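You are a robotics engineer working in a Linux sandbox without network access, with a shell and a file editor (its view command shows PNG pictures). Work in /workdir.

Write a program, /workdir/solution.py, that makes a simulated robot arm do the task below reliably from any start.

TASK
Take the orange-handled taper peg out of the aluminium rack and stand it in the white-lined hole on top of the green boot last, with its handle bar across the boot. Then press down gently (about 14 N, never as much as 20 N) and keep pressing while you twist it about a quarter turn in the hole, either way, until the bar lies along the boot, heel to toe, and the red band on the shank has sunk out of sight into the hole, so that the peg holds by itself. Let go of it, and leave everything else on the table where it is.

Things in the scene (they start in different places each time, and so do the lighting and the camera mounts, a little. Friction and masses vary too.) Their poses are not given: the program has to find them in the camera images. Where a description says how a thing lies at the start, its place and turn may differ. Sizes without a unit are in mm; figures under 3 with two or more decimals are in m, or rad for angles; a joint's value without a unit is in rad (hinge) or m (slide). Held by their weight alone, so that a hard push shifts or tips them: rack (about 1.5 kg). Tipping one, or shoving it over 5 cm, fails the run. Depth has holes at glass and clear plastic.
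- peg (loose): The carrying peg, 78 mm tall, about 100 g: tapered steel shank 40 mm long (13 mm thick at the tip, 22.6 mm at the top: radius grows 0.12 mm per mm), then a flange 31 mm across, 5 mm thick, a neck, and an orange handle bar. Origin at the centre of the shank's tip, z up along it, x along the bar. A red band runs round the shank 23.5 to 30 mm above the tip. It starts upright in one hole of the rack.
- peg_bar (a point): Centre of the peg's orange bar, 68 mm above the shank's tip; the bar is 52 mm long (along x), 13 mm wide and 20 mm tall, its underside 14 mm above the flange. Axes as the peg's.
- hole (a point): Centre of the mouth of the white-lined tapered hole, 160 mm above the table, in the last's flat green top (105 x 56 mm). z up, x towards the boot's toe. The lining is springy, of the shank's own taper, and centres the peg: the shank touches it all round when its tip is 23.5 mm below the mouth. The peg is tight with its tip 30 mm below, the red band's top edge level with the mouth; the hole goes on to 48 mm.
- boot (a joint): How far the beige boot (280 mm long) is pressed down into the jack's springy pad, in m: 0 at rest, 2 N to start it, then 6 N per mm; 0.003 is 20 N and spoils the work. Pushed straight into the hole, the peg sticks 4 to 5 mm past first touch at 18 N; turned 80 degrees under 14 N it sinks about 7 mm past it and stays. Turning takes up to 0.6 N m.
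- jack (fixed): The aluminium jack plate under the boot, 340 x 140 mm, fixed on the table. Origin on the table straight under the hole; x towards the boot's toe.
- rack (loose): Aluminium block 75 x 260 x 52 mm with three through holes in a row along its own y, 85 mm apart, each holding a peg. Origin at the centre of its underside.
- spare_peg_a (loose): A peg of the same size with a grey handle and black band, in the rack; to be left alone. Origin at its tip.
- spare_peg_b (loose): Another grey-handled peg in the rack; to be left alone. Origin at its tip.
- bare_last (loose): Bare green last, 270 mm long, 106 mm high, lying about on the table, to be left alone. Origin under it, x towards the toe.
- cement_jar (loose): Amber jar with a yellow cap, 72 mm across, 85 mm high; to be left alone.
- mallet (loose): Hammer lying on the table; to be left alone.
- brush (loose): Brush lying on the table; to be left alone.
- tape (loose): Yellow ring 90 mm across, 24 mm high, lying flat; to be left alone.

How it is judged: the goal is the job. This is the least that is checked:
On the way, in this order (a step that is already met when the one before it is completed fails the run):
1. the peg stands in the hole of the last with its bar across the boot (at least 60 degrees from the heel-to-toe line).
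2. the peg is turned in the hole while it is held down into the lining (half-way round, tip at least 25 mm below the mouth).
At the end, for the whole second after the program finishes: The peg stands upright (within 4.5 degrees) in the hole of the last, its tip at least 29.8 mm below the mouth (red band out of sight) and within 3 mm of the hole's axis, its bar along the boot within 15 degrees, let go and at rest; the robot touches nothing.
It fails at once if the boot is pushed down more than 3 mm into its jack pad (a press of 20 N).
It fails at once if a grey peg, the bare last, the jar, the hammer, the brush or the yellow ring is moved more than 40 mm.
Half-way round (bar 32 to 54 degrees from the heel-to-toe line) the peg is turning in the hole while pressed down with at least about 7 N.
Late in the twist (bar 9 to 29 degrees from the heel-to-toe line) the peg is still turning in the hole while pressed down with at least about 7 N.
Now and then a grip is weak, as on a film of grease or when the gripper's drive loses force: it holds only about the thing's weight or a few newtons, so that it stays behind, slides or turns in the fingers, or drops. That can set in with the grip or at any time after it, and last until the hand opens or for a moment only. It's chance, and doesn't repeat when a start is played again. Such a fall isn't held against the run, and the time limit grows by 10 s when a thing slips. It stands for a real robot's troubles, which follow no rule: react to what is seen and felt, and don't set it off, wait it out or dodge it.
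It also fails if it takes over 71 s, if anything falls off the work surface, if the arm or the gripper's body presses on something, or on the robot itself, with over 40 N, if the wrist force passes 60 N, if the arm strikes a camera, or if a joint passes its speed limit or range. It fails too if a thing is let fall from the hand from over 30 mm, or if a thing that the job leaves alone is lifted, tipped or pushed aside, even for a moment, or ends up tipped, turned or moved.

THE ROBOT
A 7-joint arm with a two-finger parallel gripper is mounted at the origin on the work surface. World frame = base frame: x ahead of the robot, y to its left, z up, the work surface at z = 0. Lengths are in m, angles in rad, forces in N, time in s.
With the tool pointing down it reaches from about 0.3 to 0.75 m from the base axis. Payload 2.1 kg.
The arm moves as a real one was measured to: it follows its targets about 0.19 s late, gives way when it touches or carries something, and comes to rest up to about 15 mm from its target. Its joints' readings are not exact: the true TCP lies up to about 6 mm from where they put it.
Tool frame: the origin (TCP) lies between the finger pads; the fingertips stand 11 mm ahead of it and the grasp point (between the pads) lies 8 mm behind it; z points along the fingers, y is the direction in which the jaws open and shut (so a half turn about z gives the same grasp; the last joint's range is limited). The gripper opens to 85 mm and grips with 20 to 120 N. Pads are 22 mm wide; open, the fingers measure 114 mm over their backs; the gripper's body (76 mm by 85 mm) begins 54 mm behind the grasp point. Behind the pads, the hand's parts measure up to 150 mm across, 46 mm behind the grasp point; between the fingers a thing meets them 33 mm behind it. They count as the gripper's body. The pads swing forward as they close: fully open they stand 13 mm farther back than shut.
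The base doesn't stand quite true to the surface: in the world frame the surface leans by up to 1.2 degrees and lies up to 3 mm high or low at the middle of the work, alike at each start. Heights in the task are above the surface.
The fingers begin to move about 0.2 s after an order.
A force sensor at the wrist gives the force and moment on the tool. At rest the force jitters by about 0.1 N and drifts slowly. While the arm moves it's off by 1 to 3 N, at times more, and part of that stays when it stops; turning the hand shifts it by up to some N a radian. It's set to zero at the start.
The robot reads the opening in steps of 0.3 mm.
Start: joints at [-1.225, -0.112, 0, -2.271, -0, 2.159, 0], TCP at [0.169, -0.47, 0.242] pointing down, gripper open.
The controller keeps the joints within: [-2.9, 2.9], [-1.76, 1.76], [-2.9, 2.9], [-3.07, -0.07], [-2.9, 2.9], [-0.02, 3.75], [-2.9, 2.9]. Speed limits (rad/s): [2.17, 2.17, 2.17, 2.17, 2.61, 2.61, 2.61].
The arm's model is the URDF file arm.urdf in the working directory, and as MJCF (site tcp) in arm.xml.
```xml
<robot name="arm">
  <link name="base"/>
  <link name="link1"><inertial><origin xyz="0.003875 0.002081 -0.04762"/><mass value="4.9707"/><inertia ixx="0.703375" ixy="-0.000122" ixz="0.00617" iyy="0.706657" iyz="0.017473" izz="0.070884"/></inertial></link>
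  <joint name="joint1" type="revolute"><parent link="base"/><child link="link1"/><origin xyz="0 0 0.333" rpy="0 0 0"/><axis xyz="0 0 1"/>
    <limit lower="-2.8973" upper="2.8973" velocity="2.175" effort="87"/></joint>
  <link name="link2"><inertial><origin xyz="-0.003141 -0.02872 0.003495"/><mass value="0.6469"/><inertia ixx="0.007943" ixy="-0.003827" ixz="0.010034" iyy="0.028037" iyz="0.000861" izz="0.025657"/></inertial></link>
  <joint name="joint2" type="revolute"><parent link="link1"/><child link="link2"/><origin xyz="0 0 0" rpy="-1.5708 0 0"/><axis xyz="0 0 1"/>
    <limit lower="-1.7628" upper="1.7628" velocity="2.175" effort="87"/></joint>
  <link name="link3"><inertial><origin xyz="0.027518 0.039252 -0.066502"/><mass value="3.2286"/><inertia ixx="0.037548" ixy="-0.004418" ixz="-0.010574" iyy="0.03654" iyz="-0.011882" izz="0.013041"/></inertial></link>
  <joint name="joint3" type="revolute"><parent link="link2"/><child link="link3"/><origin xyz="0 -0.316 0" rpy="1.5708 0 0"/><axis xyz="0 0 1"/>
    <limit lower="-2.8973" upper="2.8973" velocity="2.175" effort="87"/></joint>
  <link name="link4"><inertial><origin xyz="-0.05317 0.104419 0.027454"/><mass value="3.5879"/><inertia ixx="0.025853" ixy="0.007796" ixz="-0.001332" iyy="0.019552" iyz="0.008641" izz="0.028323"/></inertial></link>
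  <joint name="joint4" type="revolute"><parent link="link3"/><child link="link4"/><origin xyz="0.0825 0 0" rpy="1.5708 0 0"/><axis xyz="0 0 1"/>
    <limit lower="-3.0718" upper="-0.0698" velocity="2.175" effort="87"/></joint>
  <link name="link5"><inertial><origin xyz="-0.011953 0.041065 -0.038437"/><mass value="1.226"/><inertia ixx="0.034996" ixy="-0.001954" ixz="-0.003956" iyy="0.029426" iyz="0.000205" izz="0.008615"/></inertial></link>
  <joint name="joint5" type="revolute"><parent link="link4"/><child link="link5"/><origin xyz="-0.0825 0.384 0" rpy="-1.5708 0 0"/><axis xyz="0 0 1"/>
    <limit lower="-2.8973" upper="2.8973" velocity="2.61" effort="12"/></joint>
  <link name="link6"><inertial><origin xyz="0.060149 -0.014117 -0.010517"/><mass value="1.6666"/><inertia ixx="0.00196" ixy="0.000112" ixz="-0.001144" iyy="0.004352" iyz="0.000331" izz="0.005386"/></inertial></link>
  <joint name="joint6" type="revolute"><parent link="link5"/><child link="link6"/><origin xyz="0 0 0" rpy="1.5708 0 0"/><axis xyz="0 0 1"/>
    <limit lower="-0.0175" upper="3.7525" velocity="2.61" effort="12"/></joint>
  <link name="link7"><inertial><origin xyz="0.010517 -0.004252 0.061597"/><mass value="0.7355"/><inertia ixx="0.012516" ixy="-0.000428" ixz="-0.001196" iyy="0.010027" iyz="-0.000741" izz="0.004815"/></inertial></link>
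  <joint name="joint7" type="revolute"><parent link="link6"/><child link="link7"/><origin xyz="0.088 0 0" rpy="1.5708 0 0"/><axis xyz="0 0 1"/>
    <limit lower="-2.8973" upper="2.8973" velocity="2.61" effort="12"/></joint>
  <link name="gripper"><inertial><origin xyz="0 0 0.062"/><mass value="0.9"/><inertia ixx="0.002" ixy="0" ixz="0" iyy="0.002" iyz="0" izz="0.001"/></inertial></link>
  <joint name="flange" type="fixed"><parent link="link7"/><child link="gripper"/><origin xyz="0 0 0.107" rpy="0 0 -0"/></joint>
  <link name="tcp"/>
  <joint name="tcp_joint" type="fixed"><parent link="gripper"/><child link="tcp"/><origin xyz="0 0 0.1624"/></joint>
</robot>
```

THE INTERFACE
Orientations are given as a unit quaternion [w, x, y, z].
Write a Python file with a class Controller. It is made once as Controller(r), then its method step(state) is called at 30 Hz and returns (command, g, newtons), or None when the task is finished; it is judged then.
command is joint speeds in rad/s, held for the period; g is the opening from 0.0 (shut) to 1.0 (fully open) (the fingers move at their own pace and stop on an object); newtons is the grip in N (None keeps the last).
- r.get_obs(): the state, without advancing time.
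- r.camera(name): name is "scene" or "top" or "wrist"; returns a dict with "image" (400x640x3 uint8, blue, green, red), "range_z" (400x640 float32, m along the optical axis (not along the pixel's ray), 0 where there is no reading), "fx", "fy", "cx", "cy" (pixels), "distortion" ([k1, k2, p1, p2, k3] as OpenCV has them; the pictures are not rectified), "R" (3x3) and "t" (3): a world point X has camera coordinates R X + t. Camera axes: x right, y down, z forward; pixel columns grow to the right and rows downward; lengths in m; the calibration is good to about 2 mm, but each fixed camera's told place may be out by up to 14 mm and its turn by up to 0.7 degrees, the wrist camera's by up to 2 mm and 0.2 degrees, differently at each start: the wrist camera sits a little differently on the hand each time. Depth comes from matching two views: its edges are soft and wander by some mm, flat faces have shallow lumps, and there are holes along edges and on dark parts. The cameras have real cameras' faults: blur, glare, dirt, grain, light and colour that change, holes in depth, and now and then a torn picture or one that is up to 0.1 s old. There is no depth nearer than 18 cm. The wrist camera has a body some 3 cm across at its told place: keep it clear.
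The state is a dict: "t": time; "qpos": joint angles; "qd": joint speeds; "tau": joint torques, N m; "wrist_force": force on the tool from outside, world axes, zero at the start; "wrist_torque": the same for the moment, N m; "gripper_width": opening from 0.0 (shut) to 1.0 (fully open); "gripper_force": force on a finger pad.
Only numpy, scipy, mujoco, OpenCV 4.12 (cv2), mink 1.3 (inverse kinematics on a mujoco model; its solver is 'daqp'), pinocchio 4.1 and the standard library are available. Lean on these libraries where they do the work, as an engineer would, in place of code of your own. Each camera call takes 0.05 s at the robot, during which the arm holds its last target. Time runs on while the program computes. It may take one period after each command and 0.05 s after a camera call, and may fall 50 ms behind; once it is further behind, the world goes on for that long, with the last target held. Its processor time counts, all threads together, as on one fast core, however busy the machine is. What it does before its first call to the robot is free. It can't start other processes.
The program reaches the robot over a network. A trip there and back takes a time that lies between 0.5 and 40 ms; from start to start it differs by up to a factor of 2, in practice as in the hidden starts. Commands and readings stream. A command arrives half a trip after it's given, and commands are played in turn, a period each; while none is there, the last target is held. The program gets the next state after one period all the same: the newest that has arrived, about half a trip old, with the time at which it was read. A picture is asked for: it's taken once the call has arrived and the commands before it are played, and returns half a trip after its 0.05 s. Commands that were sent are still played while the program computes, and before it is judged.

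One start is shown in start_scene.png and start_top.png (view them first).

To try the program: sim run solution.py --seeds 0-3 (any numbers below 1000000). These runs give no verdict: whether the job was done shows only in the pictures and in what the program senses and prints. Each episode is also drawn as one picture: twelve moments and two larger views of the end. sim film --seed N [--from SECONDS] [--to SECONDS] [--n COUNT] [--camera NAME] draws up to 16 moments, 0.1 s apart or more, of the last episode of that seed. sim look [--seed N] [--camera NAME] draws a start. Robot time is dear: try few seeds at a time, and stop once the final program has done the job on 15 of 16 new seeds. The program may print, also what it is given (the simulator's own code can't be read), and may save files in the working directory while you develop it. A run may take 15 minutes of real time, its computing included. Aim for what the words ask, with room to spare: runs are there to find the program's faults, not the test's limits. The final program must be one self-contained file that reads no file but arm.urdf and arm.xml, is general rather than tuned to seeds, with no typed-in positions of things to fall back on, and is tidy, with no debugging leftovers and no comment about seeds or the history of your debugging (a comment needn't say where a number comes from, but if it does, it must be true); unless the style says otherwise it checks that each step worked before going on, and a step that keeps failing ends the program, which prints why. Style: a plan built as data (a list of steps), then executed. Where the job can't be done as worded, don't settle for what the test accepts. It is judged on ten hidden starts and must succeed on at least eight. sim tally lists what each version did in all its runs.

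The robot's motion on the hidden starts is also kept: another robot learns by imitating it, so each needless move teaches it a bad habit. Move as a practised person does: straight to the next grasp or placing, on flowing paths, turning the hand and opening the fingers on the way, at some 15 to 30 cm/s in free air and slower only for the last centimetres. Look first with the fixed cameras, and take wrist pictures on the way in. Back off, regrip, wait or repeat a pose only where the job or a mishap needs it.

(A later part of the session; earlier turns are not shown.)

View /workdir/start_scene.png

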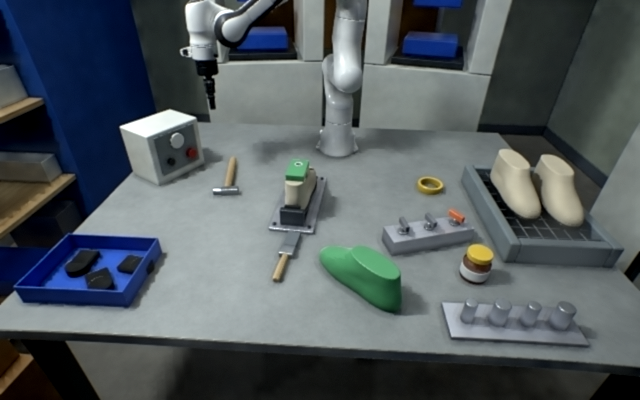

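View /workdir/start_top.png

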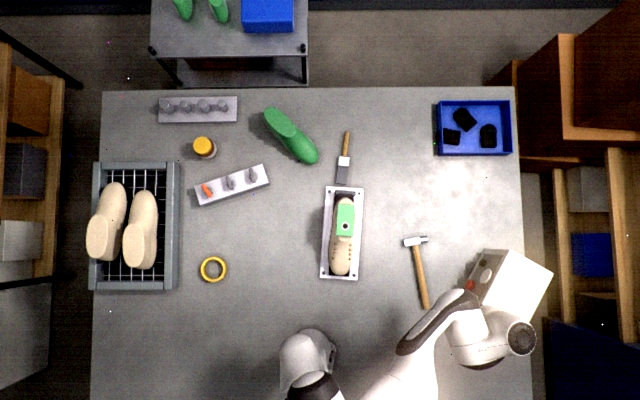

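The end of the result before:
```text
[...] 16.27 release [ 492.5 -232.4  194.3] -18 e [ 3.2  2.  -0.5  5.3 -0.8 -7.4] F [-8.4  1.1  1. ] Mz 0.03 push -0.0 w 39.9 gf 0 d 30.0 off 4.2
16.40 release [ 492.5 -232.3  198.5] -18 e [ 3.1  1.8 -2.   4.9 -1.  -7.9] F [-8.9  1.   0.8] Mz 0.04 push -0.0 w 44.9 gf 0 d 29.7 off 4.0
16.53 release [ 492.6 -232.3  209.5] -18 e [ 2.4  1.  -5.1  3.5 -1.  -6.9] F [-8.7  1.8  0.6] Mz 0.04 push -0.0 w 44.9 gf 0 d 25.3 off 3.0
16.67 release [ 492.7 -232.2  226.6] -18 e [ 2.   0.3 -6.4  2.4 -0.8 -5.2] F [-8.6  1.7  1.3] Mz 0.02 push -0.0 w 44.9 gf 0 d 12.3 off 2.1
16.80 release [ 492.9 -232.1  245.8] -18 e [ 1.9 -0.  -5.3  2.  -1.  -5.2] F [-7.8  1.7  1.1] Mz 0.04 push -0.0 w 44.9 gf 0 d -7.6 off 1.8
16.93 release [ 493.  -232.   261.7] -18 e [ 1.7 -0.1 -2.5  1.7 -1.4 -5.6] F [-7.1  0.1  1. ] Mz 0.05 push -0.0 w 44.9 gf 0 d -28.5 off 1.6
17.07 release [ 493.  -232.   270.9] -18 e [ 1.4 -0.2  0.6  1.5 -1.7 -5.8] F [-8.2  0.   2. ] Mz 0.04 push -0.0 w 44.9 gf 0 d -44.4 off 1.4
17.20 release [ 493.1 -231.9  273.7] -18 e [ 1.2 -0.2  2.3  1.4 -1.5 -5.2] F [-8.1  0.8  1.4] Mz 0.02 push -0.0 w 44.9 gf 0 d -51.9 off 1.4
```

```bash
cd /workdir; sed 's/^TW = 0.65/TW = 0.33/' dev.py > dev2.py; sim run dev2.py --seeds 0 | grep -E "sunk|peaks"; sim run dev.py --seeds 1-5 | tee o.txt
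```

```text
  peaks (forces smoothed over 0.04 s; joint_speed as a share of its limit): {'wrist_N': 14.93, 'joint_speed': 0.34}
    sunk 0.02982752289544993 3.0639561559591857 -0.030028337139053035
seed 1: ran (19.87 s)
  peaks (forces smoothed over 0.04 s; joint_speed as a share of its limit): {'wrist_N': 15.42, 'joint_speed': 0.41}
  printed:
    peg [427.9 325.7  23.6]
    peg [427.1 327.   23.5]
    peg [426.6 327.9  23.5]
    pre  [-1.  -0.  58.1]
    held [-1.7  0.6 58.3] 0.35
    held [-1.6  0.6 58.6] 0.41
    held [ 3.  -0.2 95.6] 1.86
    hole None
    held [ 4.2 -0.2 95.1] 1.95
    hole [ 415.7 -310.3  165.2]
    held [ 6.3 -0.2 97.9] 1.82
    hole [ 415.8 -309.7  165.2]
    sunk 0.030415437418494645 3.2394436553851693 -0.030464806957604035
    log 324846
seed 2: ran (19.07 s)
  peaks (forces smoothed over 0.04 s; joint_speed as a share of its limit): {'wrist_N': 14.64, 'joint_speed': 0.32}
  printed:
    peg [609.6 235.8  21.7]
    peg [608.7 237.8  21.9]
    peg [608.6 238.2  21.9]
    pre  [ 0.4 -0.  58.1]
    held [ 1.5 -0.3 82. ] 2.0
    held [ 4.5 -0.8 90.9] 1.83
    held [-4.6  0.5 43.2] 2.05
    hole [ 421.9 -170.2  165.1]
    held [-2.3  0.2 46.3] 1.48
    hole [ 422.  -170.   165.2]
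    held [-1.9  0.  46.4] 1.22
    hole [ 422.3 -169.5  165.2]
    sunk 0.02992532399052275 2.6366659348292276 -0.029732010924039237
    log 276423
seed 3: ran (18.87 s)
  peaks (forces smoothed over 0.04 s; joint_speed as a share of its limit): {'wrist_N': 14.68, 'joint_speed': 0.31}
  printed:
    peg [578.3 190.6  21.6]
    peg [578.  192.2  22.1]
    peg [577.8 193.1  22.1]
    pre  [-0.1  0.  58.2]
    held [ 4.5 -2.9 96.2] 2.86
    held [ -1.1  -2.6 129.9] 1.12
    held [-0.3 -1.1 59.9] 0.59
    hole None
    held [-0.1 -0.1 60.6] 0.26
    hole None
    held [-0.7  0.7 55.7] 0.59
    hole [ 427.6 -174.9  166.1]
    sunk 0.02990535322677959 2.3443872665984897 -0.029846261639258326
    log 910468
seed 4: ran (18.24 s)
  peaks (forces smoothed over 0.04 s; joint_speed as a share of its limit): {'wrist_N': 15.15, 'joint_speed': 0.28}
  printed:
    peg [665.7  47.4  17.9]
    peg [665.6  49.   17.9]
    peg [665.7  50.   17.9]
    pre  [-0.3 -0.  58.2]
    held [-2.6 -2.1 74.3] 2.33
    held [-0.5 -1.  58.5] 0.54
    held [  9.7  -0.4 125.6] 1.2
    hole [ 496.3 -255.3  162.6]
    held [  6.4  -0.4 111.8] 2.16
    hole [ 496.5 -255.2  162.7]
    held [ -4.3  -1.1 122. ] 0.8
    hole [ 496.8 -254.4  162.9]
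    sunk 0.03019941632136633 2.286802924047483 -0.030083091408891566
    log 529892
seed 5: ran (19.44 s)
  peaks (forces smoothed over 0.04 s; joint_speed as a share of its limit): {'wrist_N': 15.07, 'joint_speed': 0.37}
  printed:
    peg [413.7 155.3  19.9]
    peg [413.2 157.3  20.1]
    peg [412.8 158.3  20.1]
    pre  [-0.5 -0.  58. ]
    held [-0.5 -1.4 58. ] 0.36
    held [ -6.2  -3.3 112.1] 1.53
    held [-0.5 -1.  58.6] 0.4
    hole None
    held [-0.5 -1.  58.6] 0.35
    hole None
    held [-0.5 -1.  58.5] 0.36
    hole [ 611.5 -262.8  164.9]
    sunk 0.030497056585368637 2.4430988953524606 -0.030105310803008906
    log 279825
seed 1 drawn, picture: /workdir/pics/film_18_1.png
seed 2 drawn, picture: /workdir/pics/film_18_2.png
seed 3 drawn, picture: /workdir/pics/film_18_3.png
seed 4 drawn, picture: /workdir/pics/film_18_4.png
seed 5 drawn, picture: /workdir/pics/film_18_5.png
5 run
```

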